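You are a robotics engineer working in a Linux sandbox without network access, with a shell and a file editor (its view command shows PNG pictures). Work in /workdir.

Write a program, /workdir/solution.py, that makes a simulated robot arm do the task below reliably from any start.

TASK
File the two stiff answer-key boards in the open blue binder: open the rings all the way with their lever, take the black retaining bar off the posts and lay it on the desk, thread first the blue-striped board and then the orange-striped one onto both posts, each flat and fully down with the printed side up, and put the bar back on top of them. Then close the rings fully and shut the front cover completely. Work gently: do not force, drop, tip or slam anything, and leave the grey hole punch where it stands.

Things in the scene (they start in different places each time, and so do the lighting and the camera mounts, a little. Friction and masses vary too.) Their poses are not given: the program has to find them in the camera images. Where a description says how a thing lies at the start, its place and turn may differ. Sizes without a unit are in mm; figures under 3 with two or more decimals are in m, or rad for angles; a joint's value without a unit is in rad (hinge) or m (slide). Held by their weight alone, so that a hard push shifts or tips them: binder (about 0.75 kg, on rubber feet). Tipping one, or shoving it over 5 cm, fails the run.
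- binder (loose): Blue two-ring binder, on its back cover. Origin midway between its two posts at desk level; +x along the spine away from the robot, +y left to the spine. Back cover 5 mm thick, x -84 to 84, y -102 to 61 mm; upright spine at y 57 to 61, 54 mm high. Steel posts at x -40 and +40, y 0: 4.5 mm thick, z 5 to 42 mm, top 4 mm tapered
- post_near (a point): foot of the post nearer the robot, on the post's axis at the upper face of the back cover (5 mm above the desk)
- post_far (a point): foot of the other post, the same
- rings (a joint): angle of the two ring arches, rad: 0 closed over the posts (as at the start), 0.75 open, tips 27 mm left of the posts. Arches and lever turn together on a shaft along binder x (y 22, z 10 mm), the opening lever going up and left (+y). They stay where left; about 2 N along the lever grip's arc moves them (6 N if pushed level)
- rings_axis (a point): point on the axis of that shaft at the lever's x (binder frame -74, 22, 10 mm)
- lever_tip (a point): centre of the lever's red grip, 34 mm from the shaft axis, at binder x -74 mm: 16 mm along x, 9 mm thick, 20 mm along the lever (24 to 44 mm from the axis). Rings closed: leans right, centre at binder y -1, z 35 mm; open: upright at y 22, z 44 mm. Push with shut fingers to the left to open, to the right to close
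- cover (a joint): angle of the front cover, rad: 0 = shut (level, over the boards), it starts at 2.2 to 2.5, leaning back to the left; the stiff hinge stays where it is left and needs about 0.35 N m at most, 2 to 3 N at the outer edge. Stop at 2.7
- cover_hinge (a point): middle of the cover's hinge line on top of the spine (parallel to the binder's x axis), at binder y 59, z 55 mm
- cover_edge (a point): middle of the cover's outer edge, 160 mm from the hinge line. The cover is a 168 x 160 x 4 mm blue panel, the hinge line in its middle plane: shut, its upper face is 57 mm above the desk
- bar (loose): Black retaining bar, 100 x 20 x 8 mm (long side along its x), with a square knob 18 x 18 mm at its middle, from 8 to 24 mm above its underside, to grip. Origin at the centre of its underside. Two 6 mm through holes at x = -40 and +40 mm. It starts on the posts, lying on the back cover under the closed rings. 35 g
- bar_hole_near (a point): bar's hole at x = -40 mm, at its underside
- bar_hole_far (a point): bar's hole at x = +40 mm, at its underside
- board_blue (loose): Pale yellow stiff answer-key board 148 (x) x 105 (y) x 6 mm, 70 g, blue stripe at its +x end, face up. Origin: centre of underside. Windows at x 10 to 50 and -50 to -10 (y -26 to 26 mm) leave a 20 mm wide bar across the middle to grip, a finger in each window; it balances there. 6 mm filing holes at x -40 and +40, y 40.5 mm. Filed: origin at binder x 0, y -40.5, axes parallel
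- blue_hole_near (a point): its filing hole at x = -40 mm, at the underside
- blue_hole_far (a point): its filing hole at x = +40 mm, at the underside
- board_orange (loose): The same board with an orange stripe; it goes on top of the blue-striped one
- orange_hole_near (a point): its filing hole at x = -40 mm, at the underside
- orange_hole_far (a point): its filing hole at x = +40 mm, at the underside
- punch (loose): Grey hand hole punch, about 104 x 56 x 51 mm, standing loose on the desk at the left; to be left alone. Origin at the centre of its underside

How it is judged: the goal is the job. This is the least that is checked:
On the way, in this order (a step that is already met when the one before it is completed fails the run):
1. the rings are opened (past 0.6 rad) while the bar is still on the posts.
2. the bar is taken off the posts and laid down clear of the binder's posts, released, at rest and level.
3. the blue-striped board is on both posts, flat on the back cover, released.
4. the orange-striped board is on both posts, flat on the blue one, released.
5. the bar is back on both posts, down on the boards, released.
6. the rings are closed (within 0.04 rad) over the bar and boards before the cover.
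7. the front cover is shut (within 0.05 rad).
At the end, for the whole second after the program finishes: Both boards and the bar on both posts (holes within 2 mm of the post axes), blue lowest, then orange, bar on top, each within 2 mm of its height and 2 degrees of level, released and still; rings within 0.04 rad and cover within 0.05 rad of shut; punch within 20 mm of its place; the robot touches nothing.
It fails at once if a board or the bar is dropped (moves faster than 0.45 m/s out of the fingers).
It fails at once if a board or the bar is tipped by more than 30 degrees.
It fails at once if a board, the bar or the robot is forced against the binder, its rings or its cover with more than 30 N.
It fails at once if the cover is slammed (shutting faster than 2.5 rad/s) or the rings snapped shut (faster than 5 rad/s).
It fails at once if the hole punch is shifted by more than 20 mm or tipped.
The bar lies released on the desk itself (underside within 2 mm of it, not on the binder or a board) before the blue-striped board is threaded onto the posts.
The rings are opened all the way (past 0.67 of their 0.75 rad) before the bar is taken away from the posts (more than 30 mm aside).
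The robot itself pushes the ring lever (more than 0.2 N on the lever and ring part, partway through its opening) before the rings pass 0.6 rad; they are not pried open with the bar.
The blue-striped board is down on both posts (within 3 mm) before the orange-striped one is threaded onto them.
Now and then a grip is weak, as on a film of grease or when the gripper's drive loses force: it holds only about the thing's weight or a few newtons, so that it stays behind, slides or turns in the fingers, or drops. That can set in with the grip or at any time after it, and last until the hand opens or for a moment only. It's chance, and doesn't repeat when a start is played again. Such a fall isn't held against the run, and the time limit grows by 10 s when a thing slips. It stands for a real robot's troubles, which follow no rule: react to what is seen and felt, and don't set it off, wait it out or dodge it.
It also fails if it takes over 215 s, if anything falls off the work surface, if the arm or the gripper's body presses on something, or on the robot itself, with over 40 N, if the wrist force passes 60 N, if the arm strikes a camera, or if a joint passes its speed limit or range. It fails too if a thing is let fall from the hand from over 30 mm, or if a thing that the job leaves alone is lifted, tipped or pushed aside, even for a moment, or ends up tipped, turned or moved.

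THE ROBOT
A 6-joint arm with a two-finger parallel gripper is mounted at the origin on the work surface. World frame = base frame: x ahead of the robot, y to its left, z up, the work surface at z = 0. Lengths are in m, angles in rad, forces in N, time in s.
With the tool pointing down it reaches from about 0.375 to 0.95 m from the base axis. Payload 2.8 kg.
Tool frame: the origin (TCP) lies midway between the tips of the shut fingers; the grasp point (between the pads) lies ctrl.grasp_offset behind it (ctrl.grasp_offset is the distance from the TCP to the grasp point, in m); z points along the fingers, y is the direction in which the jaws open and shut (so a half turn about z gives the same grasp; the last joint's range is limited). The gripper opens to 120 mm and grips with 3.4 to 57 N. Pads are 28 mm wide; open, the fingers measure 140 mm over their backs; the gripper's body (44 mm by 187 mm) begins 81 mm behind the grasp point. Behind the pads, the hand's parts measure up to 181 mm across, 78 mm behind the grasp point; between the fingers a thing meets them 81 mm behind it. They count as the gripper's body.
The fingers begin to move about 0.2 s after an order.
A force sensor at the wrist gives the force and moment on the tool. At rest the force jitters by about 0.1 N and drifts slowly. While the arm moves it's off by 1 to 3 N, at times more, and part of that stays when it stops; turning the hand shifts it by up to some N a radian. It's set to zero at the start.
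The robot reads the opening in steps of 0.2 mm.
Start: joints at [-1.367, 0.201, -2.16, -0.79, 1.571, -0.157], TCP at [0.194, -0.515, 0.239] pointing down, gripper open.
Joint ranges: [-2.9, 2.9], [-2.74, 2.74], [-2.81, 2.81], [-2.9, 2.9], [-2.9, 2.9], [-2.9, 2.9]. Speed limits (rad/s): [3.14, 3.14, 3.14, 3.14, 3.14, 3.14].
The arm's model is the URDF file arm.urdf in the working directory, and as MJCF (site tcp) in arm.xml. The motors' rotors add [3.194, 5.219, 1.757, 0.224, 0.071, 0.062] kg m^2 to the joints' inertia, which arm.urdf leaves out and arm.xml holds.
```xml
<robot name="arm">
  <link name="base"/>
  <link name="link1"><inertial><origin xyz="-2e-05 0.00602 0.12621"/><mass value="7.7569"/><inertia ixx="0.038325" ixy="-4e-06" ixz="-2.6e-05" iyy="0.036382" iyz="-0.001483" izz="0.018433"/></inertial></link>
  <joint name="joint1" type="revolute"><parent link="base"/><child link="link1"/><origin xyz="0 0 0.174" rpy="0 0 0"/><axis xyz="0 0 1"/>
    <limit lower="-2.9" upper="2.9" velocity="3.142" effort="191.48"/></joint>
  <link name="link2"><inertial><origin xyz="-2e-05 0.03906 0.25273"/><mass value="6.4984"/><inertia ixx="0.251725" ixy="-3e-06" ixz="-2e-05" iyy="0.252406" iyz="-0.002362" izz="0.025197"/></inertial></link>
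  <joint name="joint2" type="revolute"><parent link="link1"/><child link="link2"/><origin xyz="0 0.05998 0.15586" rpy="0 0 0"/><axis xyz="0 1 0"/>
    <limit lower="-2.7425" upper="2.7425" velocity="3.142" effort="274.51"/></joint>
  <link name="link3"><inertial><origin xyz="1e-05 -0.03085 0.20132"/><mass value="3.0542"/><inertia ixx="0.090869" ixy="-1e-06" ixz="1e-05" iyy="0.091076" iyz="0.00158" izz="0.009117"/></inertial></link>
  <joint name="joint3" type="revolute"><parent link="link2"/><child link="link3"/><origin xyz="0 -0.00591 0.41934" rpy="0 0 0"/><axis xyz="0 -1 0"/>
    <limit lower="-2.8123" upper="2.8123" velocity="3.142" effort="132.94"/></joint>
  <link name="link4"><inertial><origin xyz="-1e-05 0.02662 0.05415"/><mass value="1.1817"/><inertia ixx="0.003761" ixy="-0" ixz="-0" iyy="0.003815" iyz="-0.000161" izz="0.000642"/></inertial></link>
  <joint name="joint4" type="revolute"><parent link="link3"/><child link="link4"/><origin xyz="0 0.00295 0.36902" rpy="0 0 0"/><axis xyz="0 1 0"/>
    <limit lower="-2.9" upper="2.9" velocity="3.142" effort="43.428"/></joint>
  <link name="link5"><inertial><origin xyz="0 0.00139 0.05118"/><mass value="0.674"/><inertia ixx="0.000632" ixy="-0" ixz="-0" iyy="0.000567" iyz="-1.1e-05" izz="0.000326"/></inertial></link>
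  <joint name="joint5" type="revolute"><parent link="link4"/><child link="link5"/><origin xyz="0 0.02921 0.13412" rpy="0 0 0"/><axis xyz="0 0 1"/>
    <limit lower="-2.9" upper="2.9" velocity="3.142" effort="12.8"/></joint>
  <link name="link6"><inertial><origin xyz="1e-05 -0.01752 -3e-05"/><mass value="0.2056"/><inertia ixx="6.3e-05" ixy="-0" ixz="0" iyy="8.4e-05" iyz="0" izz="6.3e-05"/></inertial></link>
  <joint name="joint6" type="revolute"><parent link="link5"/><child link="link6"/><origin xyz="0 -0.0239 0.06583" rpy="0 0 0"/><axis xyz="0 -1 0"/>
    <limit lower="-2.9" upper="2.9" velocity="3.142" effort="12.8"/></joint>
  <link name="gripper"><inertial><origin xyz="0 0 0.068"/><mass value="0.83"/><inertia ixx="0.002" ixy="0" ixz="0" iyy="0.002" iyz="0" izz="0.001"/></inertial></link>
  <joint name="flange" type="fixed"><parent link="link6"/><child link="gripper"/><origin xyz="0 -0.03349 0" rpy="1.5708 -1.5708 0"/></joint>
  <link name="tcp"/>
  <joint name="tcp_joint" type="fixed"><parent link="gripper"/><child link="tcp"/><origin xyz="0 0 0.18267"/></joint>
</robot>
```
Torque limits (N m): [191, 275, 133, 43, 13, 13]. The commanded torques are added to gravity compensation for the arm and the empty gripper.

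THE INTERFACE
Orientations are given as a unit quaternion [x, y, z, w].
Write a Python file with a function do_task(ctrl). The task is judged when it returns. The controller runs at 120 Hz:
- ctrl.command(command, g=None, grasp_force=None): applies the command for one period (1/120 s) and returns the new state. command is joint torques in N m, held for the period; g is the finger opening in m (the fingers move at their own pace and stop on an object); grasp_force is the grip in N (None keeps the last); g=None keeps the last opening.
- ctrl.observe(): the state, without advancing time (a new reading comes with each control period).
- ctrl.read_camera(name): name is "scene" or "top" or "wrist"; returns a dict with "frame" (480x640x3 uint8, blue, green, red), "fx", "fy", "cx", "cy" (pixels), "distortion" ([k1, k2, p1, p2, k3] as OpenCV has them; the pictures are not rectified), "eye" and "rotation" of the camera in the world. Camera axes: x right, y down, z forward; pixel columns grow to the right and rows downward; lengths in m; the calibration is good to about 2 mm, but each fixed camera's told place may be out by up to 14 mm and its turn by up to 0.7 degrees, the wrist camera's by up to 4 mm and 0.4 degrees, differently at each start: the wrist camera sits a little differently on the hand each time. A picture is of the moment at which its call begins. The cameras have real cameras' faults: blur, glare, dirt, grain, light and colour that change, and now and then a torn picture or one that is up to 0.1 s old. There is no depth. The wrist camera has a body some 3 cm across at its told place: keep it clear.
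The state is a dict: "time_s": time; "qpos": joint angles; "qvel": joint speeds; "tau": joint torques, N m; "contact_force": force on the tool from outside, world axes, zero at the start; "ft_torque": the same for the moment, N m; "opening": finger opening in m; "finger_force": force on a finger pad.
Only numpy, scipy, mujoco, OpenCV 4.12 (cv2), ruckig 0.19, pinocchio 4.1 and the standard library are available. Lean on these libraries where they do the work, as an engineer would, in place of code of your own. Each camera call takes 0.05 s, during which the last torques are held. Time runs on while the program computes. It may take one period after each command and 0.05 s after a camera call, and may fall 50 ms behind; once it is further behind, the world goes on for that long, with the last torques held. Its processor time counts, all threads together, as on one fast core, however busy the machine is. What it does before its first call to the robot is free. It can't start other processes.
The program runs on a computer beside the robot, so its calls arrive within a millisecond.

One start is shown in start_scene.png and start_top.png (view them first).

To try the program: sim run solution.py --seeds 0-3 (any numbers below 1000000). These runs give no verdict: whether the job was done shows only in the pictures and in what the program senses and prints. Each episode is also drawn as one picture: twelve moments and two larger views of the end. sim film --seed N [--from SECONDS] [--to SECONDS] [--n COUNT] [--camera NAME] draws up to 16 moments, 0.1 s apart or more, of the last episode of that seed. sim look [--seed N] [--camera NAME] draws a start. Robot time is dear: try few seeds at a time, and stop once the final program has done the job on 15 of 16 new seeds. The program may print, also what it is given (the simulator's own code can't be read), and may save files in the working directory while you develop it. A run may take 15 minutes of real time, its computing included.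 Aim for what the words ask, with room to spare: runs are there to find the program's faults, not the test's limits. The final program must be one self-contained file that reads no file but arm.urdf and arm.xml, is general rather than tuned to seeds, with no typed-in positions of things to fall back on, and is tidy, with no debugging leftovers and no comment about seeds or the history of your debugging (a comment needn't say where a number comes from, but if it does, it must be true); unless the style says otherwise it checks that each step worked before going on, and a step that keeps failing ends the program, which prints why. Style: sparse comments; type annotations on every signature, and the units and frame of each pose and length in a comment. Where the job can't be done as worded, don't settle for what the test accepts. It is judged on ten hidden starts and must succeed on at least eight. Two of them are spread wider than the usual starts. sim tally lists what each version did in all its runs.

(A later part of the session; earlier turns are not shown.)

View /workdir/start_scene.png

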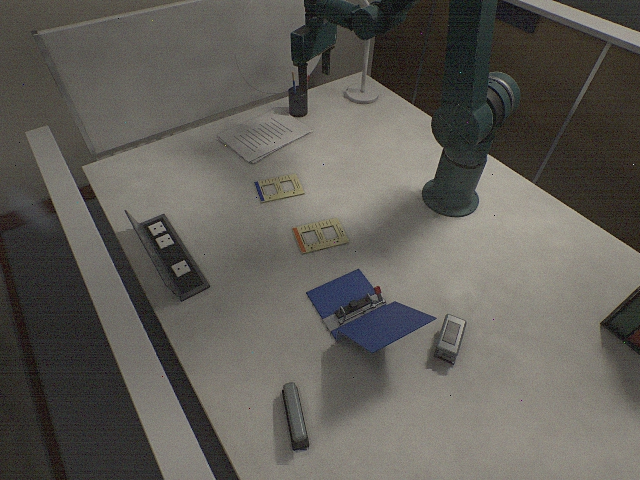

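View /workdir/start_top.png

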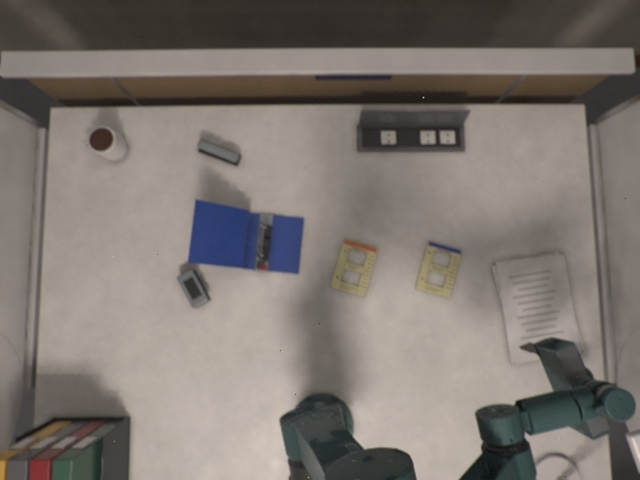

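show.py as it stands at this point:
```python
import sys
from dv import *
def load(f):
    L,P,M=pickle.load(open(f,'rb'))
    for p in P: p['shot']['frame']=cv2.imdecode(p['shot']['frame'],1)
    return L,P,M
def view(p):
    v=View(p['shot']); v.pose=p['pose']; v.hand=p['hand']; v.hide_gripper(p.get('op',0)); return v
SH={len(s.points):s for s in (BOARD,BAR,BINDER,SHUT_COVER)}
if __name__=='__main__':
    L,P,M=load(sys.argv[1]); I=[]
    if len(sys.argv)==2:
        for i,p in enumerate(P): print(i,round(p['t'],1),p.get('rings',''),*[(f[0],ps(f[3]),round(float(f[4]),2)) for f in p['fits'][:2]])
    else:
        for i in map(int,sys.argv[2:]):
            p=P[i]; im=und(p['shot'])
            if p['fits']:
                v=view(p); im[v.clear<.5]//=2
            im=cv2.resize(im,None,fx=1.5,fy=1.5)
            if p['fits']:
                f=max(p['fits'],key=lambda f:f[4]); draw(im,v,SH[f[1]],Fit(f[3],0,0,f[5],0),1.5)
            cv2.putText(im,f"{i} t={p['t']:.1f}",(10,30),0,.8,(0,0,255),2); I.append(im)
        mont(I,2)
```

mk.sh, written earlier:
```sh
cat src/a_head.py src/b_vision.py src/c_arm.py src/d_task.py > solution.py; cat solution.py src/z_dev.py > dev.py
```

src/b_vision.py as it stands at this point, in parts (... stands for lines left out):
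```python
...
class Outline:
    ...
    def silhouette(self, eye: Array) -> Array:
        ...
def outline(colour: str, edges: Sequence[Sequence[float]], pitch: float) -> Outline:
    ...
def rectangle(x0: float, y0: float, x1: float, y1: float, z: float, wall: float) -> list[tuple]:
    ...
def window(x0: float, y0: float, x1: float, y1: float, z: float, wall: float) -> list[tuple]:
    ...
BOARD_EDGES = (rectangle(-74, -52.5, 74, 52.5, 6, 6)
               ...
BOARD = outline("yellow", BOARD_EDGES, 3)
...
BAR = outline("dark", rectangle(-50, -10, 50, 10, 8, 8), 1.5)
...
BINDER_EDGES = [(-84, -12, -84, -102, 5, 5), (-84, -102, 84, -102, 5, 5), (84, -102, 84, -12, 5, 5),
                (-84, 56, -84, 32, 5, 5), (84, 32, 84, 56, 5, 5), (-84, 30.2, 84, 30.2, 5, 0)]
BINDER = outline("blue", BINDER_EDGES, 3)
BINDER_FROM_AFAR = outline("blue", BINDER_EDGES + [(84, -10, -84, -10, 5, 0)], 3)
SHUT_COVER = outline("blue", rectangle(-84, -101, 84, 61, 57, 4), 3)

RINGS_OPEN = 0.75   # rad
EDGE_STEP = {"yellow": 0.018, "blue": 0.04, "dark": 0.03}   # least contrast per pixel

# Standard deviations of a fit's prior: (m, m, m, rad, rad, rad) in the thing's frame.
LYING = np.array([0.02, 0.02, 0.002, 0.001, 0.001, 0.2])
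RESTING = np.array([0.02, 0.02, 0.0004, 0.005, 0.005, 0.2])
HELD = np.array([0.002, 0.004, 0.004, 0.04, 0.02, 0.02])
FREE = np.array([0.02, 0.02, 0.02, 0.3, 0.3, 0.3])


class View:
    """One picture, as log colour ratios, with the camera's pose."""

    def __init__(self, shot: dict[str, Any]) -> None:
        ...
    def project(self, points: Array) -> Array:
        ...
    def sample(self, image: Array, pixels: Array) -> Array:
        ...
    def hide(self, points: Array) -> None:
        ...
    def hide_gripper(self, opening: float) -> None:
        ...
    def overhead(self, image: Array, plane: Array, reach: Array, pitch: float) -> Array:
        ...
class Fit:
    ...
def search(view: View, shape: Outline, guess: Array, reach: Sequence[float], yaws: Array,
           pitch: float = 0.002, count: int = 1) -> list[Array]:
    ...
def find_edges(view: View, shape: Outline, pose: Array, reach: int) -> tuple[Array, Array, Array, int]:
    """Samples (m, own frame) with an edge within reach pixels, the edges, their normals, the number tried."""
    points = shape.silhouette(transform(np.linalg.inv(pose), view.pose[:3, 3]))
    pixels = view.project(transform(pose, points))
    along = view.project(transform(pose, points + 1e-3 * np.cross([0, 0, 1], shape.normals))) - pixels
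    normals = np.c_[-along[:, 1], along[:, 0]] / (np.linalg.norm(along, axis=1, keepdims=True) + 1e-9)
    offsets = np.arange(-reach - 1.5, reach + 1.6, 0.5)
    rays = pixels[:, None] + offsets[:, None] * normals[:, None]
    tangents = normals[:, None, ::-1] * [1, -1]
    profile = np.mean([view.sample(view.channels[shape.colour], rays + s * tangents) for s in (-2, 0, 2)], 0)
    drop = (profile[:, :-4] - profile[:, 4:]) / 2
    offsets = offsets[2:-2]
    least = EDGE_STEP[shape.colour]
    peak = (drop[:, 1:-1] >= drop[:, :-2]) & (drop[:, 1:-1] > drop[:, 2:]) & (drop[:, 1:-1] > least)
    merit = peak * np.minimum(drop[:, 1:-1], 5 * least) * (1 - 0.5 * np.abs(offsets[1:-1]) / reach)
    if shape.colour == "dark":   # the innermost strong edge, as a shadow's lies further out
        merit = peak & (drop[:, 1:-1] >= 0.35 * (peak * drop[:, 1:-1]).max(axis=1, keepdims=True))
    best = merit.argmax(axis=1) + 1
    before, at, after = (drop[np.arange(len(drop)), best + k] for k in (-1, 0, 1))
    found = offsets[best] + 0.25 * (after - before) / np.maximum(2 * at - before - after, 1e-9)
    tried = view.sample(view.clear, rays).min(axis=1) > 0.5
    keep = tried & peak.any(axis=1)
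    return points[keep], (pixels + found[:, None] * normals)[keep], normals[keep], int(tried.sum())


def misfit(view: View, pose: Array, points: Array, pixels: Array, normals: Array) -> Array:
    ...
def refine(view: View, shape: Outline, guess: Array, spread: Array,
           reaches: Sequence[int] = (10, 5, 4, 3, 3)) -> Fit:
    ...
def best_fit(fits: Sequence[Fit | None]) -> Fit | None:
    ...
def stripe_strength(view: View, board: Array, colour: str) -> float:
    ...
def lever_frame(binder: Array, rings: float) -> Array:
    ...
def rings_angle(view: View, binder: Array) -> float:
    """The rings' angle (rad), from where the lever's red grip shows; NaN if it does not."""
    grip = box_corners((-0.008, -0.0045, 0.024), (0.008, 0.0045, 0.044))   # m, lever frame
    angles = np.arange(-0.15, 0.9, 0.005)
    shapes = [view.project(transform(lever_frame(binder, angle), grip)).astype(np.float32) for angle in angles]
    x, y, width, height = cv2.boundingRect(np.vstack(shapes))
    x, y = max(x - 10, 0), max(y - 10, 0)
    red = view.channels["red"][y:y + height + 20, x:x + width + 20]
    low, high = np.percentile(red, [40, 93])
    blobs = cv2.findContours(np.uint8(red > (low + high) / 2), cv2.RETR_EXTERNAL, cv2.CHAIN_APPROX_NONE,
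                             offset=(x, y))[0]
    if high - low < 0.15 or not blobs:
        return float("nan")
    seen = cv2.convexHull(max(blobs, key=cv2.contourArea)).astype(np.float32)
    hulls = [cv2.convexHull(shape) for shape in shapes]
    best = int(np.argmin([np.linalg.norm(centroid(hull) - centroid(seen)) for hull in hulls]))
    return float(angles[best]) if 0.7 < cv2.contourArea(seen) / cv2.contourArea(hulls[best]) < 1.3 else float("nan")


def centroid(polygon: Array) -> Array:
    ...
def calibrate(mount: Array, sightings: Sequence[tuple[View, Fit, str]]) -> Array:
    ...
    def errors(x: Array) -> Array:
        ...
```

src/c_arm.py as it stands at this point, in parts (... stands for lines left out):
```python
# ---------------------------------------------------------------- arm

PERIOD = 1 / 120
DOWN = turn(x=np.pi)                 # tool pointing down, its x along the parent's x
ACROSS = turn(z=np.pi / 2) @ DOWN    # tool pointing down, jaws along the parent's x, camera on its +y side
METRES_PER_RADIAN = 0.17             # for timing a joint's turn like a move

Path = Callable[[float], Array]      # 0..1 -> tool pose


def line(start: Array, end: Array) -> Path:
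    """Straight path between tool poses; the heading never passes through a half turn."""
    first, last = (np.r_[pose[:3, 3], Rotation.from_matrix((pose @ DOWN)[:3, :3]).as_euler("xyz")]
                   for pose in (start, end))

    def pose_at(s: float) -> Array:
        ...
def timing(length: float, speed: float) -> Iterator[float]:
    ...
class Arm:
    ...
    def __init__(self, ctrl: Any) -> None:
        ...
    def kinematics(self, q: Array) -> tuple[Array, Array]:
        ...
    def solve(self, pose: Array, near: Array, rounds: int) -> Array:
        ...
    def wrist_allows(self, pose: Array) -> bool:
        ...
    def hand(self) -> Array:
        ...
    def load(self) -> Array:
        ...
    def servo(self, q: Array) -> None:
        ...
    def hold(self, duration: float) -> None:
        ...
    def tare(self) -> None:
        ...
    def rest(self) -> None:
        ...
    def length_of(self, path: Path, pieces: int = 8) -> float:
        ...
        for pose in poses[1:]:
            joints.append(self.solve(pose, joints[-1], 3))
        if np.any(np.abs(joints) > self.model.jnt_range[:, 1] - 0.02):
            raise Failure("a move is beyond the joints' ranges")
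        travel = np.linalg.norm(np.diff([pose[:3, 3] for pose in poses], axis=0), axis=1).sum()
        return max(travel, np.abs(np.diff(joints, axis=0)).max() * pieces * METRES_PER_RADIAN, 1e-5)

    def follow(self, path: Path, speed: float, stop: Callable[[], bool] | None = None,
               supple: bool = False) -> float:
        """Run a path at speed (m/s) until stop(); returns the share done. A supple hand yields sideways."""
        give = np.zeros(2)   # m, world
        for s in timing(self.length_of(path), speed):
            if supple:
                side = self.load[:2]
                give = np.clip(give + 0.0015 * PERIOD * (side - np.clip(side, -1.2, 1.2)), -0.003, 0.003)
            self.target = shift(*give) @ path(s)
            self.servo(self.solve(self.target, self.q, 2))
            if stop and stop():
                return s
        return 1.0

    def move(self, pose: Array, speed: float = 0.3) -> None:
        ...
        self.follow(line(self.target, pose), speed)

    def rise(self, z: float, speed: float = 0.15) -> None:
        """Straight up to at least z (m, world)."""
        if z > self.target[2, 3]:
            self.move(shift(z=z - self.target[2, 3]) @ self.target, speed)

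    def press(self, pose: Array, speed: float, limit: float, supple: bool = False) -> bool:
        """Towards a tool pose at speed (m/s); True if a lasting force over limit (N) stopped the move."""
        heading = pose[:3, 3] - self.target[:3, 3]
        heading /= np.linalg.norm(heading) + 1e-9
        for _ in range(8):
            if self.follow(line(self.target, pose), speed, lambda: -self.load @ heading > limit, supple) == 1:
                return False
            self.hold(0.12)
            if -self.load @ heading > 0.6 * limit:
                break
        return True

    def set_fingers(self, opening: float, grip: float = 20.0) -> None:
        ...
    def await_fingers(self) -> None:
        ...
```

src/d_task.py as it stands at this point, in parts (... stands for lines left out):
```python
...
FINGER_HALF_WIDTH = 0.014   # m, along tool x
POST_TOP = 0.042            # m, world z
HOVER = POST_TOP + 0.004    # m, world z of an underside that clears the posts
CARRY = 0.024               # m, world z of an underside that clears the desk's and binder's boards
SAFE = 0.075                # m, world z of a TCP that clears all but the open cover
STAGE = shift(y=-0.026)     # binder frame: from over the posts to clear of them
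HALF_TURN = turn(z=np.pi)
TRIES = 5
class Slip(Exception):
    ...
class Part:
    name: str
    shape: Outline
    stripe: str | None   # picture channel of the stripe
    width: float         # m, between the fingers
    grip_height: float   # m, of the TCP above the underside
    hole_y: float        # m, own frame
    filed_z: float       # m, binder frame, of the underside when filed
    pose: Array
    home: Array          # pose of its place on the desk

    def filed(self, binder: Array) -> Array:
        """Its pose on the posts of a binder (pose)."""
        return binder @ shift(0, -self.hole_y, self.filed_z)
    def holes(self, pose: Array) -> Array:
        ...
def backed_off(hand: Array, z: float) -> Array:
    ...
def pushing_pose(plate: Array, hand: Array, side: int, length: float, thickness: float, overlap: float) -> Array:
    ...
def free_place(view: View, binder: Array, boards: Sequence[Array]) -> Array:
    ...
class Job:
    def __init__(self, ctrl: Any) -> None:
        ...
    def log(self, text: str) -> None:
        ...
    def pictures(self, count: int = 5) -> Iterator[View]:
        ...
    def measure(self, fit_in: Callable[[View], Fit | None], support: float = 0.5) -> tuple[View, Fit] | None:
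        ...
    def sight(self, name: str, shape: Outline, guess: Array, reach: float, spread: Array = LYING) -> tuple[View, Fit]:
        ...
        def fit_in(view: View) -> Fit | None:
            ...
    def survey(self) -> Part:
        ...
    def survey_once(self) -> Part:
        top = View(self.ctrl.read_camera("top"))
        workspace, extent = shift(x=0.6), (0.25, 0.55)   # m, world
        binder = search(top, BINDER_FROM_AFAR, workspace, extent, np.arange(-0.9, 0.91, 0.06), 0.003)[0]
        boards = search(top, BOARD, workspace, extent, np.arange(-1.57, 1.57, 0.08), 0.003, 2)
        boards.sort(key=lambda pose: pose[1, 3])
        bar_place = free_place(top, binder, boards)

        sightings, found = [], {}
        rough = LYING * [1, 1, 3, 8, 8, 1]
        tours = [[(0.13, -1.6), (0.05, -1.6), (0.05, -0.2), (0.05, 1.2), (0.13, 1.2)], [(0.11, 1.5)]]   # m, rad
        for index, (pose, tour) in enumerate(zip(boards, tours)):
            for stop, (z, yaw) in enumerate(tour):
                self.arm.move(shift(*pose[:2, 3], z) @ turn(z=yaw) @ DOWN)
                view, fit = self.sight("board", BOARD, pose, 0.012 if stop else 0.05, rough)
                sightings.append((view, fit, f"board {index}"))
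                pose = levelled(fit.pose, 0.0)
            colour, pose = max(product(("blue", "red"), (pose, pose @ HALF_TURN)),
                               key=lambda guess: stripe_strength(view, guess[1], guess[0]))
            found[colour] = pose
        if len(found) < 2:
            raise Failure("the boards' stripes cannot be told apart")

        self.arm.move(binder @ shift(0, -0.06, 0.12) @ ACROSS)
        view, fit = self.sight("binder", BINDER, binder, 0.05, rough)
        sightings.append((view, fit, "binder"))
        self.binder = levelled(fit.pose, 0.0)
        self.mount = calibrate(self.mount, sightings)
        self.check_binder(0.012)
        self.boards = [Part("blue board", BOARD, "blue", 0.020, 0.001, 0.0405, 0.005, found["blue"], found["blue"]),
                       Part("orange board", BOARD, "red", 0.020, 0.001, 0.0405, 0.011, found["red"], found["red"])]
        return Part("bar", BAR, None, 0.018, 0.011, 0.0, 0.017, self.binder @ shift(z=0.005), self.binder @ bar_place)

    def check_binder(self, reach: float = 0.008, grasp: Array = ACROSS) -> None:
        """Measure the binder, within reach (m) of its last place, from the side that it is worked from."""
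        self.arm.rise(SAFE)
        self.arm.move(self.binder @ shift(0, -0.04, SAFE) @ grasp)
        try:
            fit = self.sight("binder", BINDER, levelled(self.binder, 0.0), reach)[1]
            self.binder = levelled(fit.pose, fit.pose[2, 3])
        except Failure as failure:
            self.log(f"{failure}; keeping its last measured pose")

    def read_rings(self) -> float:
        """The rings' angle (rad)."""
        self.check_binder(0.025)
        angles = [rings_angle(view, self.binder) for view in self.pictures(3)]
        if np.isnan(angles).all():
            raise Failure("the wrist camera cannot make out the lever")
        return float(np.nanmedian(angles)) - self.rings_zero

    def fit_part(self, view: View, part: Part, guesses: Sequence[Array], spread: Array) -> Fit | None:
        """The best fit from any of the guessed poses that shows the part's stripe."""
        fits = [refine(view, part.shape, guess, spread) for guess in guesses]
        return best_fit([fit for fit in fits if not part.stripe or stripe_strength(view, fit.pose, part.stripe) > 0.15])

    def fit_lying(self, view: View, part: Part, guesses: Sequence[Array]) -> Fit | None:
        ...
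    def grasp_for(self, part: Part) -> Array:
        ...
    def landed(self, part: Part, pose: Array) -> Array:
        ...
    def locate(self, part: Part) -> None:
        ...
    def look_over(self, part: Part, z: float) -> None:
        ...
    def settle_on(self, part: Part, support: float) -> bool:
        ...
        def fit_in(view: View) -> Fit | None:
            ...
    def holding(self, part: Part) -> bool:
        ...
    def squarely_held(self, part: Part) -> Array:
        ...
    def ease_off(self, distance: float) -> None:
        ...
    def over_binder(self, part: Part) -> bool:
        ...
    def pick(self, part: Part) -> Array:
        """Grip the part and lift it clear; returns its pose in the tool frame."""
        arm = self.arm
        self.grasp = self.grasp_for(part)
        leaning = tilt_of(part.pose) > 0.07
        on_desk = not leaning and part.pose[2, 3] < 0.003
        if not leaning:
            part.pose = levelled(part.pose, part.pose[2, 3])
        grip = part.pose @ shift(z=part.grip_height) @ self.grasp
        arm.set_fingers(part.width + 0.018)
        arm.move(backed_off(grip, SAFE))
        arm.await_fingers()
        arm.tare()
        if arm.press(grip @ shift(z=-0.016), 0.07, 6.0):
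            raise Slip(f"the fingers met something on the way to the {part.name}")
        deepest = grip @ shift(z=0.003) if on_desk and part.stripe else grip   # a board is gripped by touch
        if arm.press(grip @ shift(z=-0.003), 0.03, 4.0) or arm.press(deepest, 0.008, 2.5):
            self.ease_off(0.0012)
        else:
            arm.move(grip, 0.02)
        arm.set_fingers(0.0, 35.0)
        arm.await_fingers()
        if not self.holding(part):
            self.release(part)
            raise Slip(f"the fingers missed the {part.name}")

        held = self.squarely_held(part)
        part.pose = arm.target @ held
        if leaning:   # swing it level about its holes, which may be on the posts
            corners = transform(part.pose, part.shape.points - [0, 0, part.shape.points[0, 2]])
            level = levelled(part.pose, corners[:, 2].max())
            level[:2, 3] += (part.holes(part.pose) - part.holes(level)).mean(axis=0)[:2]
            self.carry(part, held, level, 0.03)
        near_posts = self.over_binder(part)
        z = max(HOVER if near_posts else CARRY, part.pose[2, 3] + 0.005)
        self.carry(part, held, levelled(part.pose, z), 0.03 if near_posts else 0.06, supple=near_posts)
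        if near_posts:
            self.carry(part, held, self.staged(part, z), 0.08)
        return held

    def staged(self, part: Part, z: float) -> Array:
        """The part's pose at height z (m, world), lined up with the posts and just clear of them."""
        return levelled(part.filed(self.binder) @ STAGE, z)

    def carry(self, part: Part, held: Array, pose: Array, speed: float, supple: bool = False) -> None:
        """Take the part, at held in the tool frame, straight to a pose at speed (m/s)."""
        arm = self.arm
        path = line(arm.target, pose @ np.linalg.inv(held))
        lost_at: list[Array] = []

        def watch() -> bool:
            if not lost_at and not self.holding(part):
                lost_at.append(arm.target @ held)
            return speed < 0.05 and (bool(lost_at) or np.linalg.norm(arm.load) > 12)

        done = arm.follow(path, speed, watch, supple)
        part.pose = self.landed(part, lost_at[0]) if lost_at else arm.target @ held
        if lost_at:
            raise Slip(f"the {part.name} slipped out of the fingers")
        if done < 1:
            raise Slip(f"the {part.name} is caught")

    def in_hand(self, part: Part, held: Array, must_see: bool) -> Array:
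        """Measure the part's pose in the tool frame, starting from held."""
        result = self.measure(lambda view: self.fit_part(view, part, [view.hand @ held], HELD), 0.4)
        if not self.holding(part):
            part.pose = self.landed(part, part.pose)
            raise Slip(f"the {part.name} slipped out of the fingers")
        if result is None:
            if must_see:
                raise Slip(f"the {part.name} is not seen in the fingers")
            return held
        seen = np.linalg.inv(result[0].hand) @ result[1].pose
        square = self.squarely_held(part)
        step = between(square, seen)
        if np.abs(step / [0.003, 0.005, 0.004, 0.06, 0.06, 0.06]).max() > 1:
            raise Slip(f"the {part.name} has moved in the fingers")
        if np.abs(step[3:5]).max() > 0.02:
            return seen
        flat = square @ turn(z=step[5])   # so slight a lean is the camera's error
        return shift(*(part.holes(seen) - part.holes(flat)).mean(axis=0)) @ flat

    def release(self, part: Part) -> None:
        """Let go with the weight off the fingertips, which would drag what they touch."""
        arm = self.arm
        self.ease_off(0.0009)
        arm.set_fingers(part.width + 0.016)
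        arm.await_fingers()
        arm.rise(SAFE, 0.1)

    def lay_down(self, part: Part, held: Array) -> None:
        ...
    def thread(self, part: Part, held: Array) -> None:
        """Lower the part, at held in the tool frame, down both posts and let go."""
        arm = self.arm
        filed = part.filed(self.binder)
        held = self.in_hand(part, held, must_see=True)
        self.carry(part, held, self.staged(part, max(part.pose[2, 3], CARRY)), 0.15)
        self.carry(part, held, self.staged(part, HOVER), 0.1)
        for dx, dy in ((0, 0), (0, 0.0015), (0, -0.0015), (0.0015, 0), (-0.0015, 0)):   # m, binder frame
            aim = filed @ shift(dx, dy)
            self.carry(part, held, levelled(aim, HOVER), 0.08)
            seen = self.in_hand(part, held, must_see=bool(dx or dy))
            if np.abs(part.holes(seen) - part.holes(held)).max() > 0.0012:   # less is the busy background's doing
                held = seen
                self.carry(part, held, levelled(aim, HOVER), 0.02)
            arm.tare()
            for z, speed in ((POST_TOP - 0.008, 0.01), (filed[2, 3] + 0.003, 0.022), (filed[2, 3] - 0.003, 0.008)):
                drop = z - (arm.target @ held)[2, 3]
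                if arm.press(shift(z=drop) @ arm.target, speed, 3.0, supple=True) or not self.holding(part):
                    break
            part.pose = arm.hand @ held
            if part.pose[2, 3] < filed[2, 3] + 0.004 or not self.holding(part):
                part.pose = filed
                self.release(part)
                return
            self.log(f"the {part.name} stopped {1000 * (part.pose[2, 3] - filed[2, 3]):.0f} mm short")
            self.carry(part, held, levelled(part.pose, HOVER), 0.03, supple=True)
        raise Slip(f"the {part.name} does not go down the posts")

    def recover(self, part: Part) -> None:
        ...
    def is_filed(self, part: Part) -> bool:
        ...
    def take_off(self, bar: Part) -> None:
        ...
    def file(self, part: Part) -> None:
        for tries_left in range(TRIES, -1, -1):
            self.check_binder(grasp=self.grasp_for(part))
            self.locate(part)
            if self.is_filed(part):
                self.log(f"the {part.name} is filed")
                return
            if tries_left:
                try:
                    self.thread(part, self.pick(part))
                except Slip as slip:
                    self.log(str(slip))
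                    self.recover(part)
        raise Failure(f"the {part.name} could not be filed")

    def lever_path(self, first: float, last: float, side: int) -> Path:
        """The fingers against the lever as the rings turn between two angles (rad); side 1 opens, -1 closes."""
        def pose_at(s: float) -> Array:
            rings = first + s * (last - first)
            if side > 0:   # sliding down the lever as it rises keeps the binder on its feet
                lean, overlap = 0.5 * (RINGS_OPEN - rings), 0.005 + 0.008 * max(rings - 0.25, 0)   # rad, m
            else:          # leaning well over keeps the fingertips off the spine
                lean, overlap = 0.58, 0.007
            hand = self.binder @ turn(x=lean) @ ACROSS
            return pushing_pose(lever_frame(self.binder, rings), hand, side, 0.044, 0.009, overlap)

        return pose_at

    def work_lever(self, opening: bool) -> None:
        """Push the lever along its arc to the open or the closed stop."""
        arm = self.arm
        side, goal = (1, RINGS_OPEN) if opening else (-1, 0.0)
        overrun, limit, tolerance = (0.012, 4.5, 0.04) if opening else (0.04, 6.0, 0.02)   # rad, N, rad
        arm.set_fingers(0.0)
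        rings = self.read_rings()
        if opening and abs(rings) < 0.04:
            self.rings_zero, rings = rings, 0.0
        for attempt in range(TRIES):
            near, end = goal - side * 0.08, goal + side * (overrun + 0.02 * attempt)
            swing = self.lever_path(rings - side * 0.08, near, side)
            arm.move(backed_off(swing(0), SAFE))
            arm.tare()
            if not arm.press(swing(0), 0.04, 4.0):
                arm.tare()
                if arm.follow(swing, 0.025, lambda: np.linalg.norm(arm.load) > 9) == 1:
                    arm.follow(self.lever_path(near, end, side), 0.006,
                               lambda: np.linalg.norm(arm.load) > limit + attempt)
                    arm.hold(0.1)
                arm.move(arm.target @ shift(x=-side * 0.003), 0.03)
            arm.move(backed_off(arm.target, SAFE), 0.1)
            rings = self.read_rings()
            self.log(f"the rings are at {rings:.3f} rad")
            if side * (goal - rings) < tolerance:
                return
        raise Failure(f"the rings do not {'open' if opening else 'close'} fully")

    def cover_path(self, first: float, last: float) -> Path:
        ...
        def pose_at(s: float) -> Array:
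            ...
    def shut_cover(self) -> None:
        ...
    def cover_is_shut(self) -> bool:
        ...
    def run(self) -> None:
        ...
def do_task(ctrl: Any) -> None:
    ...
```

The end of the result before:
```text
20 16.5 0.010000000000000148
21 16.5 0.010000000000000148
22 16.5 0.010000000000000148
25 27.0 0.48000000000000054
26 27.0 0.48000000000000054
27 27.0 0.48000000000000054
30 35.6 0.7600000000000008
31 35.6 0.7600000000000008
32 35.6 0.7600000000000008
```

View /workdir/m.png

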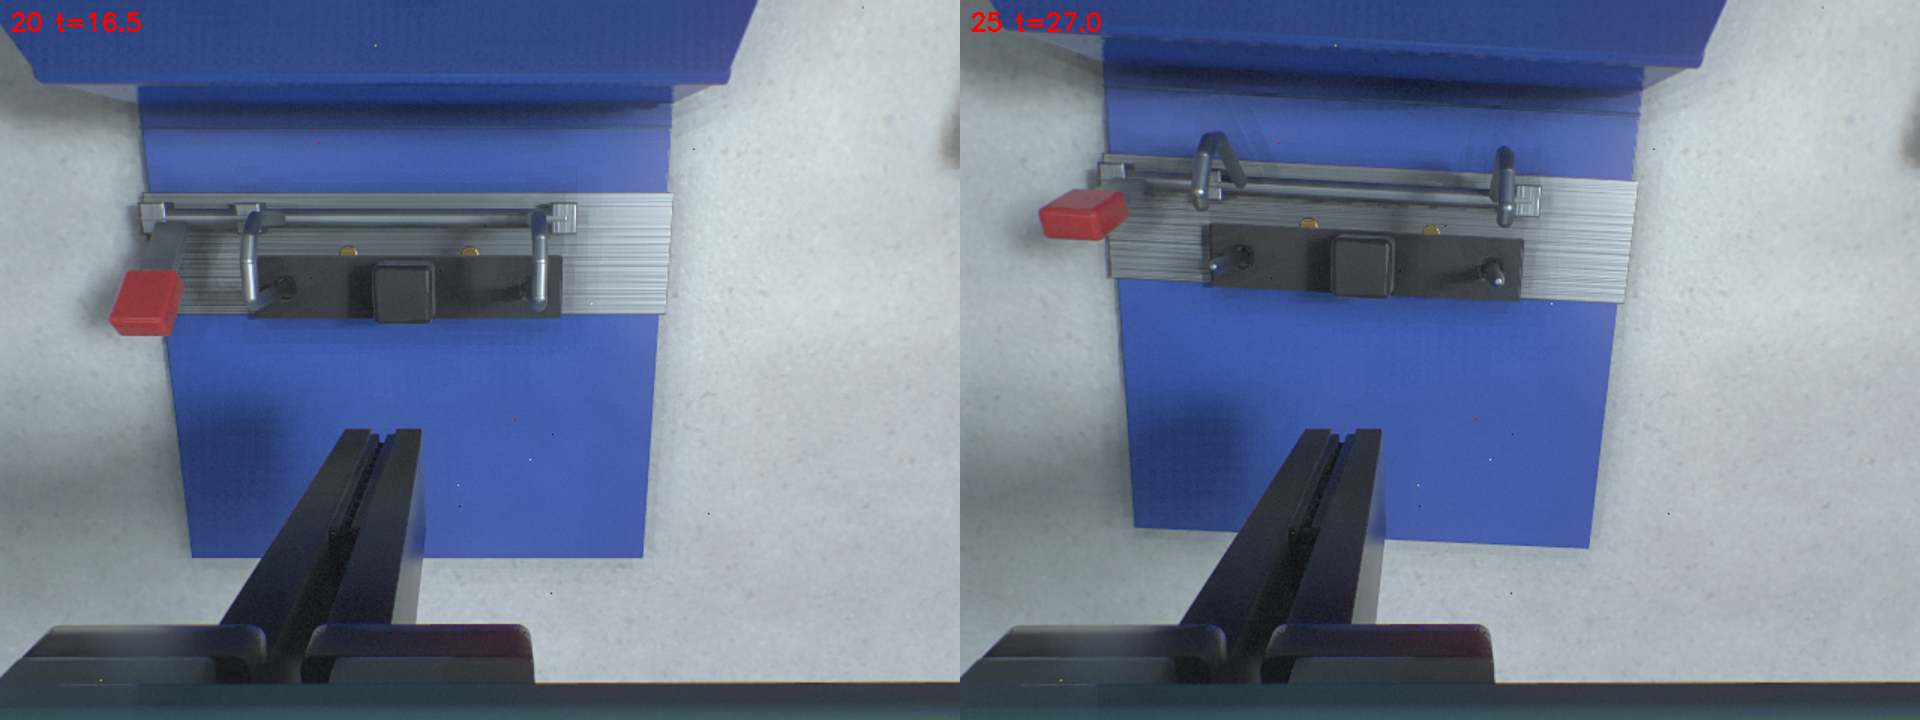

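```bash
cd /workdir; mv d/r_* d/old/; python3 - <<'E'
def rep(s,a,b):
    assert a in s,a
    return s.replace(a,b)
def cut(s,a,b,n):
    i=s.index(a); j=s.index(b,i); return s[:i]+n+s[j:]
s=open('src/b_vision.py').read()
s=cut(s,'    if shape.colour == "dark":','    best = merit','''    if shape.colour == "dark":   # at an upper edge take the innermost strong step: a shadow's lies further out
        upper = points[:, 2] == shape.points[:, 2]
        merit[upper] = (peak & (drop[:, 1:-1] >= 0.35 * (peak * drop[:, 1:-1]).max(axis=1, keepdims=True)))[upper]
''')
s=rep(s,'HELD = np.array([0.002, 0.004, 0.004, 0.04, 0.02, 0.02])','HELD = np.array([0.002, 0.004, 0.004, 0.04, 0.002, 0.0005])   # the jaws square the thing')
s=rep(s,'np.uint8(red > (low + high) / 2)','np.uint8(red > low + 0.3 * (high - low))')
s=rep(s,'''    return float(angles[best]) if 0.7 < cv2.contourArea(seen) / cv2.contourArea(hulls[best]) < 1.3 else float("nan")''','''    share = cv2.contourArea(seen) / cv2.contourArea(hulls[best])
    return float(angles[best]) if 0.6 < share < 1.4 else float("nan")''')
open('src/b_vision.py','w').write(s)

s=open('src/c_arm.py').read()
s=rep(s,'# 0..1 -> tool pose\n','# 0..1 -> tool pose\nYield = Callable[[float], Array]     # 0..1 -> the part of the load to give way to (N, world)\n')
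s=cut(s,'    def follow(','            self.target = shift(*give)','''    def sideways(self, _: float) -> Array:
        """A Yield to level forces beyond the sensor's error."""
        return (self.load - np.clip(self.load, -1.2, 1.2)) * [1, 1, 0]

    def follow(self, path: Path, speed: float, stop: Callable[[], bool] | None = None,
               supple: Yield | None = None) -> float:
        """Run a path at speed (m/s) until stop(); returns the share done."""
        give = np.zeros(3)   # m, world
        for s in timing(self.length_of(path), speed):
            if supple:
                give = np.clip(give + 0.0018 * PERIOD * supple(s), -0.0025, 0.0025)
''')
s=rep(s,'limit: float, supple: bool = False','limit: float, supple: Yield | None = None')
open('src/c_arm.py','w').write(s)

s=open('src/d_task.py').read()
s=rep(s,'speed: float, supple: bool = False) -> None:','speed: float, on_posts: bool = False) -> None:')
s=rep(s,'''            return speed < 0.05 and (bool(lost_at) or np.linalg.norm(arm.load) > 12)

        done = arm.follow(path, speed, watch, supple)''','''            return on_posts and (bool(lost_at) or np.linalg.norm(arm.load) > 6)

        done = arm.follow(path, speed, watch, arm.sideways if on_posts else None)''')
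s=rep(s,'speed, 3.0, supple=True)','speed, 3.0, arm.sideways)')
s=s.replace('supple=True','on_posts=True').replace('supple=near_posts','on_posts=near_posts')
s=rep(s,'self.carry(part, held, level, 0.03)','self.carry(part, held, level, 0.03)')
s=cut(s,'CARRY = ','SAFE = ','')
s=rep(s,'    filed_z: float ','    carry_z: float       # m, world, of the underside: clear of the filed boards even if it slides down\n    filed_z: float ')
s=s.replace('CARRY','part.carry_z')
s=cut(s,'        self.boards = [Part(','    def check_binder','''        self.boards = [Part(name, BOARD, stripe, width=0.020, grip_height=0.001, hole_y=0.0405, carry_z=0.024,
                            filed_z=z, pose=found[stripe], home=found[stripe])
                       for name, stripe, z in (("blue board", "blue", 0.005), ("orange board", "red", 0.011))]
        return Part("bar", BAR, None, width=0.018, grip_height=0.011, hole_y=0.0, carry_z=0.035,
                    filed_z=0.017, pose=self.binder, home=self.binder @ bar_place)

''')
s=cut(s,'    def check_binder','    def fit_part','''    def check_binder(self, grasp: Array = ACROSS, aside: float = 0.0) -> None:
        """Measure the binder anew from the side that it is worked from, aside (m) along its x."""
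        self.arm.rise(SAFE)
        self.arm.move(self.binder @ shift(aside, -0.04, SAFE) @ grasp)
        for reach in (0.012, 0.05):
            try:
                fit = self.sight("binder", BINDER, levelled(self.binder, 0.0), reach)[1]
            except Failure:
                continue
            self.binder = levelled(fit.pose, fit.pose[2, 3])
            return
        self.log("the binder is hidden; keeping its last measured pose")

    def read_rings(self) -> float:
        """The rings' angle (rad), from another viewpoint if glare hides the lever."""
        for aside in (0.0, -0.035, 0.02):
            self.check_binder(aside=aside)
            angles = [rings_angle(view, self.binder) for view in self.pictures(3)]
            if not np.isnan(angles).all():
                return float(np.nanmedian(angles)) - self.rings_zero
        raise Failure("the wrist camera cannot make out the lever")

''')
s=rep(s,'        self.check_binder(0.012)\n','        self.check_binder()\n')
s=rep(s,'self.check_binder(grasp=self.grasp_for(part))','self.check_binder(self.grasp_for(part))')
s=cut(s,'    def lever_path','    def work_lever','''    def lever_path(self, first: float, last: float, side: int) -> Path:
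        """The fingers against the lever as the rings turn between two angles (rad); side 1 opens, -1 closes."""
        lean, overlap = (0.2, 0.0055) if side > 0 else (0.58, 0.007)   # rad, m; closing starts beside the spine
        hand = self.binder @ turn(x=lean) @ ACROSS
        return lambda s: pushing_pose(lever_frame(self.binder, first + s * (last - first)), hand,
                                      side, 0.044, 0.009, overlap)

    def along_lever(self, first: float, last: float) -> Yield:
        """Give way along the lever between two angles (rad): force that way would only shove the binder."""
        def excess(s: float) -> Array:
            rings = first + s * (last - first)
            outward = lever_frame(self.binder, rings)[:3, 2]
            bearing_down = np.interp(rings, [0.45, 0.65], [0.0, 1.2])   # N; on an upright lever it steadies the binder
            return outward * (self.arm.load @ outward - bearing_down)

        return excess

''')
s=cut(s,'            near, end = goal - side','                arm.move(arm.target @ shift(x=-side','''            first, last = rings - side * 0.08, goal + side * (overrun + 0.02 * attempt)
            swing = self.lever_path(first, last, side)
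            arm.move(backed_off(swing(0), SAFE))
            arm.tare()
            if not arm.press(swing(0), 0.04, 4.0):
                arm.tare()
                arm.follow(swing, 0.012, lambda: np.linalg.norm(arm.load) > limit + attempt,
                           self.along_lever(first, last))
                arm.hold(0.1)
''')
s=rep(s,'(0.012, 4.5, 0.04)','(0.015, 5.0, 0.04)')
open('src/d_task.py','w').write(s)
E
sh mk.sh; cat > v6.py <<'E'
from show import *
for fn in sorted(glob.glob('d/old/r_*.pkl')+glob.glob('d/r_*.pkl')):
    L,P,M=load(fn); print(fn, [(round(p['rings'],3),round(rings_angle(view(p),p['binder']),3)) for p in P if 'rings' in p][::3])
    for line in M:
        w=line.split()
        if len(w)<3 or w[2]!='in_hand': continue
        i=int(w[1][3:].split('+')[0]); p=P[i]; f0=p['fits'][0]; v=view(p); sh=SH[f0[1]]
        T=v.hand@ACROSS; z=-.011 if sh is BAR else -.001
        if (T[:3,0]@f0[2][:3,0])<0: T=T@HALF_TURN
        f=refine(v,sh,T@shift(z=z),HELD); print('  ',i,f0[0],ps(np.linalg.inv(T)@f.pose),round(f.support,2))
E
python3 v6.py; (cat dev.py; echo "
def _run(self):
    self.survey(); self.work_lever(True); self.work_lever(False)
Job.run=_run") > lev.py; sim run lev.py --seeds 7,16 | grep -v drawn; tail -n +10 d/r_*.txt
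```

```text
d/old/r_3865_57.pkl [(0.01, 0.01), (0.48, 0.485), (0.76, 0.76)]
   48 yellow [-0.22 -0.28 -1.21  6.8   0.52  0.1 ] 0.96
   50 yellow [-0.23  0.44  1.06  4.37  0.02  0.  ] 0.1
   63 yellow [-0.17  0.19 -1.09  1.59  0.01  0.03] 0.96
   65 yellow [-0.18 -0.37 -1.36  3.32 -0.12  0.08] 0.7
   75 dark [ -0.13   0.3  -11.05   2.32   0.29   0.04] 0.76
   77 dark [  1.31   0.38 -10.8   -0.24  -0.2   -0.03] 0.5
   86 dark [ -0.13   0.27 -11.06   2.6    0.36   0.05] 0.75
   88 dark [ -0.07   0.13 -11.3   -0.46   0.25   0.04] 0.85
   90 dark [ -0.08   0.13 -11.3    1.51   0.26   0.04] 0.88
   92 dark [ -0.07   0.1  -11.32  -2.14   0.36   0.05] 0.85
   94 dark [ -0.12   0.22 -11.05   2.47   0.35   0.05] 0.85
   96 dark [ -0.09   0.13 -11.28   0.13   0.34   0.05] 0.79
   105 dark [ -0.13   0.26 -11.11   2.94   0.38   0.06] 0.75
   107 dark [ -0.12   0.22 -11.1    2.48   0.32   0.04] 0.85
   109 dark [ -0.12   0.25 -11.07   2.52   0.25   0.03] 0.91
   111 dark [ -0.13   0.23 -11.07   3.     0.34   0.05] 0.85
   113 dark [ -0.13   0.23 -11.08   2.24   0.27   0.04] 0.86
d/old/r_3985_85.pkl [(0.005, 0.005), (0.74, 0.745), (0.745, 0.745), (0.01, 0.0)]
   34 yellow [ 0.1   0.31 -1.78 -0.97 -0.2  -0.01] 0.96
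   36 yellow [ 0.02 -0.64 -1.97  2.97  0.22 -0.05] 0.95
   46 yellow [ 0.06  0.07 -1.72 -1.68 -0.02  0.05] 0.97
   48 yellow [ 0.11 -0.93 -2.1  -5.74  0.15  0.01] 0.7
   58 dark [ -0.01   0.24 -11.36   1.46   0.13   0.02] 0.85
   60 dark [ -0.15   0.56 -10.47  -6.88   0.16   0.02] 0.93
d/old/r_4187_-13.pkl [(0.02, 0.02), (nan, nan)]
d/old/r_4223_162.pkl [(0.005, 0.005), (0.76, 0.76), (0.76, 0.76), (0.01, 0.0)]
   34 yellow [-0.04  0.34 -1.12  5.73 -0.15  0.02] 0.97
   36 yellow [-0.06  0.27 -1.26  7.87 -0.03  0.02] 0.99
   46 yellow [ 0.01  0.42 -1.3  -1.22 -0.14  0.05] 0.96
   48 yellow [-0.07 -0.27 -1.54  2.03  0.18  0.05] 0.78
   58 dark [ -0.07   0.19 -11.2    1.7    0.21   0.03] 0.96
   60 dark [ -0.14   0.38 -10.63  -9.12   0.11   0.01] 0.85
d/old/r_4259_234.pkl [(0.0, 0.0), (0.75, 0.755), (0.755, 0.755), (0.0, 0.0)]
   34 yellow [-0.01 -0.82 -1.47 -2.39  0.24  0.04] 0.79
   36 yellow [-0.06 -0.68 -1.67 -2.36  0.04 -0.04] 0.76
   46 yellow [ 0.05 -0.73 -1.58 -0.89  0.14  0.03] 0.83
   48 yellow [ 0.07 -0.77 -1.64 -8.53  0.   -0.01] 0.63
   58 dark [  0.04   0.1  -10.73   1.44  -0.05  -0.01] 0.96
   60 dark [ -0.12   0.09 -10.7   -6.66  -0.09  -0.02] 0.88
seed 7: ran (37.48 s, 0.51 s of it while the program computed)
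  peaks (forces smoothed over 0.04 s; joint_speed as a share of its limit): {'wrist_N': 6.54, 'joint_speed': 0.56}
  printed:
      25.8 s  the rings are at 0.740 rad
      35.7 s  the rings are at 0.000 rad
    tag 3865_57
seed 16: ran (37.18 s, 0.54 s of it while the program computed)
  peaks (forces smoothed over 0.04 s; joint_speed as a share of its limit): {'wrist_N': 6.83, 'joint_speed': 0.56}
  printed:
      25.6 s  the rings are at 0.750 rad
      35.4 s  the rings are at 0.000 rad
    tag 4009_-60
2 run
==> d/r_3865_57.txt <==
  16.1 pic18+2 sight [566.94 212.64  -0.15  -0.01   0.04 -60.85] 0.99
  25.4 pic23+2 sight [566.96 212.71  -0.09  -0.05  -0.02 -61.19] 0.98
  25.8 ** the rings are at 0.740 rad
  26.5 pic28+2 sight [566.96 212.74  -0.09  -0.04  -0.   -60.97] 0.98
  35.3 pic33+2 sight [567.07 212.3   -0.09  -0.05  -0.01 -58.66] 0.99
  35.7 ** the rings are at 0.000 rad

==> d/r_4009_-60.txt <==
  15.9 pic18+2 sight [600.56 119.54   0.11   0.01   0.01 -36.33] 0.99
  25.2 pic23+2 sight [600.57 119.52   0.12   0.04   0.04 -36.76] 0.97
  25.6 ** the rings are at 0.750 rad
  26.2 pic28+2 sight [600.59 119.51   0.11   0.04   0.04 -36.81] 0.96
  35.0 pic33+2 sight [600.66 119.28   0.09   0.04   0.07 -35.2 ] 0.99
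  35.4 ** the rings are at 0.000 rad
```

```bash
cd /workdir; python3 - <<'E'
from show import *
L,P,M=load('d/old/r_4187_-13.pkl'); p=P[25]; v=view(p); r=v.channels['red']
print(r[155,45:125:4]); 
grip = box_corners((-0.008, -0.0045, 0.024), (0.008, 0.0045, 0.044))
sh=[v.project(transform(lever_frame(p['binder'],a),grip)).astype(np.float32) for a in np.arange(-.15,.9,.005)]
x,y,w,h=cv2.boundingRect(np.vstack(sh)); red=r[y-10:y+h+10,x-10:x+w+10]; print(red.shape,np.percentile(red,[40,80,90,93,96,98]),cv2.contourArea(cv2.convexHull(sh[180]))/red.size)
E
```

```text
[ 0.02  0.02  0.12  0.16  0.18  0.19  0.2   0.21  0.23  0.24  0.25  0.22  0.12  0.1   0.09  0.1   0.06 -0.02 -0.05 -0.05]
(131, 104) [0.02 0.02 0.05 0.12 0.21 0.25] 0.11551507638846453
```

```bash
cd /workdir; rm d/r_*; python3 - <<'E'
def rep(s,a,b):
    assert a in s,a
    return s.replace(a,b)
def cut(s,a,b,n):
    i=s.index(a); j=s.index(b,i); return s[:i]+n+s[j:]
s=open('src/b_vision.py').read()
s=rep(s,'[40, 93]','[40, 97]'); s=rep(s,'high - low < 0.15','high - low < 0.08'); s=rep(s,'low + 0.3 * (high','low + 0.35 * (high')
open('src/b_vision.py','w').write(s)
s=open('src/d_task.py').read()
s=cut(s,'        square = self.squarely_held(part)','    def release','''        if np.abs(between(self.squarely_held(part), seen) / [0.003, 0.005, 0.004, 0.06, 0.06, 0.06]).max() > 1:
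            raise Slip(f"the {part.name} has moved in the fingers")
        step = between(held, seen)
        noise = [0.0012, 0.0012, 0.0015, 0.025, 0.025, 0.025]   # m, rad: within this the grip is truer than the fit
        return nudge(held, step * (np.abs(step) > noise))

''')
s=cut(s,'            if np.abs(part.holes(seen)','                self.carry(part, held, levelled(aim, HOVER), 0.02)','''            if not np.allclose(seen, held):
                held = seen
''')
open('src/d_task.py','w').write(s)
E
sh mk.sh; python3 v6.py | grep pkl;  (cat dev.py src/y_inject.py; echo "_PLAN[:]=[('blue',lambda p:p[1]>-65.5 and p[2]>44),('orange',lambda p:p[1]>-42 and p[2]<32),('bar',lambda p:p[0]<110 and p[0]>50 and _st['job'].arm.state['time_s']>80)]") > inj.py; sim run inj.py --seeds 18 | head -3; cat d/r_*.txt | tail -n +11
```

```text
d/old/r_3865_57.pkl [(0.01, 0.01), (0.48, 0.485), (0.76, 0.76)]
d/old/r_3985_85.pkl [(0.005, 0.005), (0.74, 0.74), (0.745, 0.745), (0.01, 0.005)]
d/old/r_4187_-13.pkl [(0.02, 0.015), (nan, 0.755)]
d/old/r_4223_162.pkl [(0.005, 0.01), (0.76, 0.76), (0.76, 0.76), (0.01, 0.005)]
d/old/r_4259_234.pkl [(0.0, -0.005), (0.75, 0.755), (0.755, 0.75), (0.0, 0.0)]
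seed 18: ran (197.07 s, 1.28 s of it while the program computed)
  peaks (forces smoothed over 0.04 s; joint_speed as a share of its limit): {'wrist_N': 7.36, 'joint_speed': 0.56}
  printed:
  25.3 pic23+2 sight [ 545.16  156.24    0.54    0.01    0.01 -103.39] 0.94
  25.7 ** the rings are at 0.735 rad
  36.6 contact z=10.68 F=[0.13 0.24 2.79]
  39.8 pic28+2 settle_on [179.8  -39.74  -0.52  -0.23   0.12   1.09] 1.00
  39.8 ** the bar lies on the desk
  41.7 pic30+2 sight [ 545.14  156.15    0.5     0.05    0.02 -102.75] 0.93
  43.7 pic32+2 settle_on [  23.15 -296.6    -0.48    0.07    0.05  348.25] 0.95
  47.3 contact z=0.05 F=[-1.48  0.84  2.59]
  49.1 pic34+2 in_hand [-0.03  0.2  -1.22 -1.74  0.08  0.04] 0.94
  52.1 INJECT [  0.   -65.46  45.5    0.    -0.     0.  ]
  53.0 pic36+5 in_hand NONE
  53.0 ** the blue board slipped out of the fingers
  54.7 pic41+2 sight [ 545.13  156.14    0.56    0.      0.01 -102.84] 0.77
  55.3 pic43+5 settle_on NONE
  55.3 ** looking for the blue board
  58.9 pic50+2 settle_on [  1.05 -58.66   5.25   0.1    0.05  -4.48] 1.00
  65.1 pic52+2 in_hand [-0.05  0.07 -1.49 -0.22 -0.22 -0.04] 0.90
  66.3 pic54+2 in_hand [-0.06 -0.63 -1.51  0.74 -0.03 -0.05] 0.82
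  69.9 contact z=6.81 F=[-0.59 -0.01  3.54]
  72.4 pic56+2 sight [ 545.13  156.17    0.46    0.08    0.04 -102.59] 0.92
  73.1 pic58+2 settle_on [ -0.37 -40.67   5.62  -0.02   0.03  -3.36] 0.99
  73.1 ** the blue board is filed
  73.7 pic60+2 sight [ 545.15  156.18    0.5     0.06    0.03 -103.03] 0.92
  76.4 pic62+2 settle_on [  -4.35 -485.23   -0.08    0.02   -0.01 -280.58] 0.97
  80.0 contact z=0.05 F=[-0.71  1.14  2.05]
  81.8 pic64+2 in_hand [ 0.03  0.12 -1.11 -1.77 -0.41 -0.  ] 0.94
  87.0 pic66+2 in_hand [ 0.05 -0.69 -1.29  0.73 -0.05 -0.04] 0.64
  88.8 INJECT [ -0.   -40.5   31.84  -0.    -0.    -0.  ]
  89.7 contact z=17.42 F=[-0.82 -0.07  2.81]
  92.1 pic68+2 sight [ 545.14  156.14    0.59   -0.01   -0.   -102.65] 0.90
  92.7 pic70+2 settle_on [  0.39 -40.41  11.61   0.03   0.     0.61] 0.88
  92.7 ** the orange board is filed
  93.3 pic72+2 sight [ 545.16  156.14    0.61   -0.01    0.01 -103.14] 0.90
  95.2 pic74+2 settle_on [179.77 -39.72  -0.62  -0.61   0.16   0.52] 1.00
 100.9 pic76+2 in_hand [ -0.    -2.78 -16.44   1.17  -0.3   -0.04] 0.70
 100.9 ** the bar has moved in the fingers
 103.0 contact z=17.08 F=[-0.07 -0.39  2.62]
 106.6 pic78+2 sight [ 545.17  156.23    0.64   -0.04   -0.   -103.45] 0.90
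 108.4 pic80+2 settle_on [179.94 -39.77  -0.64  -0.34   0.21  -2.68] 1.00
 114.1 pic82+2 in_hand [  0.     0.24 -10.39  -2.61  -0.48  -0.06] 0.96
 114.9 INJECT [109.32 -34.36  34.36  -0.    -0.    -1.63]
 115.9 ** the bar slipped out of the fingers
 117.7 pic84+2 sight [ 545.14  156.13    0.58   -0.      0.02 -102.91] 0.88
 119.0 pic86+5 settle_on NONE
 119.0 ** looking for the bar
 122.2 pic93+2 settle_on [ 84.25 -30.5    4.44   0.21   0.08 -35.79] 0.51
 125.3 contact z=25.44 F=[ 0.1  -0.08  3.27]
 127.1 pic95+2 in_hand [ -1.15   0.37 -11.73  -0.18   0.06   0.01] 0.51
 129.8 pic97+2 in_hand [-1.72  1.5  -8.01 -3.68  0.18  0.02] 0.46
 132.6 contact z=30.68 F=[-3.42  1.16  4.44]
 132.6 ** the bar stopped 5 mm short
 134.2 pic99+2 in_hand [-1.7   1.9  -7.96 -5.06  0.07  0.01] 0.49
 136.6 contact z=30.61 F=[-3.86 -0.15  4.48]
 136.6 ** the bar stopped 5 mm short
 138.3 pic101+2 in_hand [-1.5  -0.28 -7.39 -3.31 -0.17 -0.03] 0.51
 141.0 contact z=30.67 F=[-3.36  1.27  4.28]
 141.0 ** the bar stopped 5 mm short
 142.6 pic103+2 in_hand [-1.96  0.44 -6.76 -7.05  0.1   0.01] 0.42
 142.6 ** the bar has moved in the fingers
 148.2 contact z=13.38 F=[-0.28 -0.12  2.89]
 151.8 pic105+2 sight [ 545.18  156.27    0.66   -0.05   -0.01 -103.05] 0.90
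 153.7 pic107+2 settle_on [178.92 -39.85  -0.64  -0.28   0.17  -4.72] 1.00
 159.4 pic109+2 in_hand [  0.     0.26 -10.42  -2.67  -0.49  -0.07] 0.96
 162.8 pic111+2 in_hand [  0.04   0.32 -10.3   -3.97  -0.3   -0.05] 0.81
 165.9 contact z=28.36 F=[-0.41  0.26  3.5 ]
 168.8 pic113+2 sight [ 545.14  156.14    0.53    0.03    0.   -102.99] 0.90
 169.9 pic115+2 settle_on [ 0.01  0.06 17.58  0.16 -0.26 -4.21] 0.91
 169.9 ** the bar is filed
 171.0 pic117+2 sight [ 545.18  156.26    0.65   -0.04   -0.02 -103.09] 0.91
 179.8 pic122+2 sight [ 545.13  156.12    0.55    0.01   -0.01 -102.92] 0.94
 180.2 ** the rings are at 0.000 rad
 195.2 pic127+2 cover_is_shut [ 0.26  0.28 -1.4  -2.55 -4.95  0.04] 0.98
 195.2 ** the cover is shut
```

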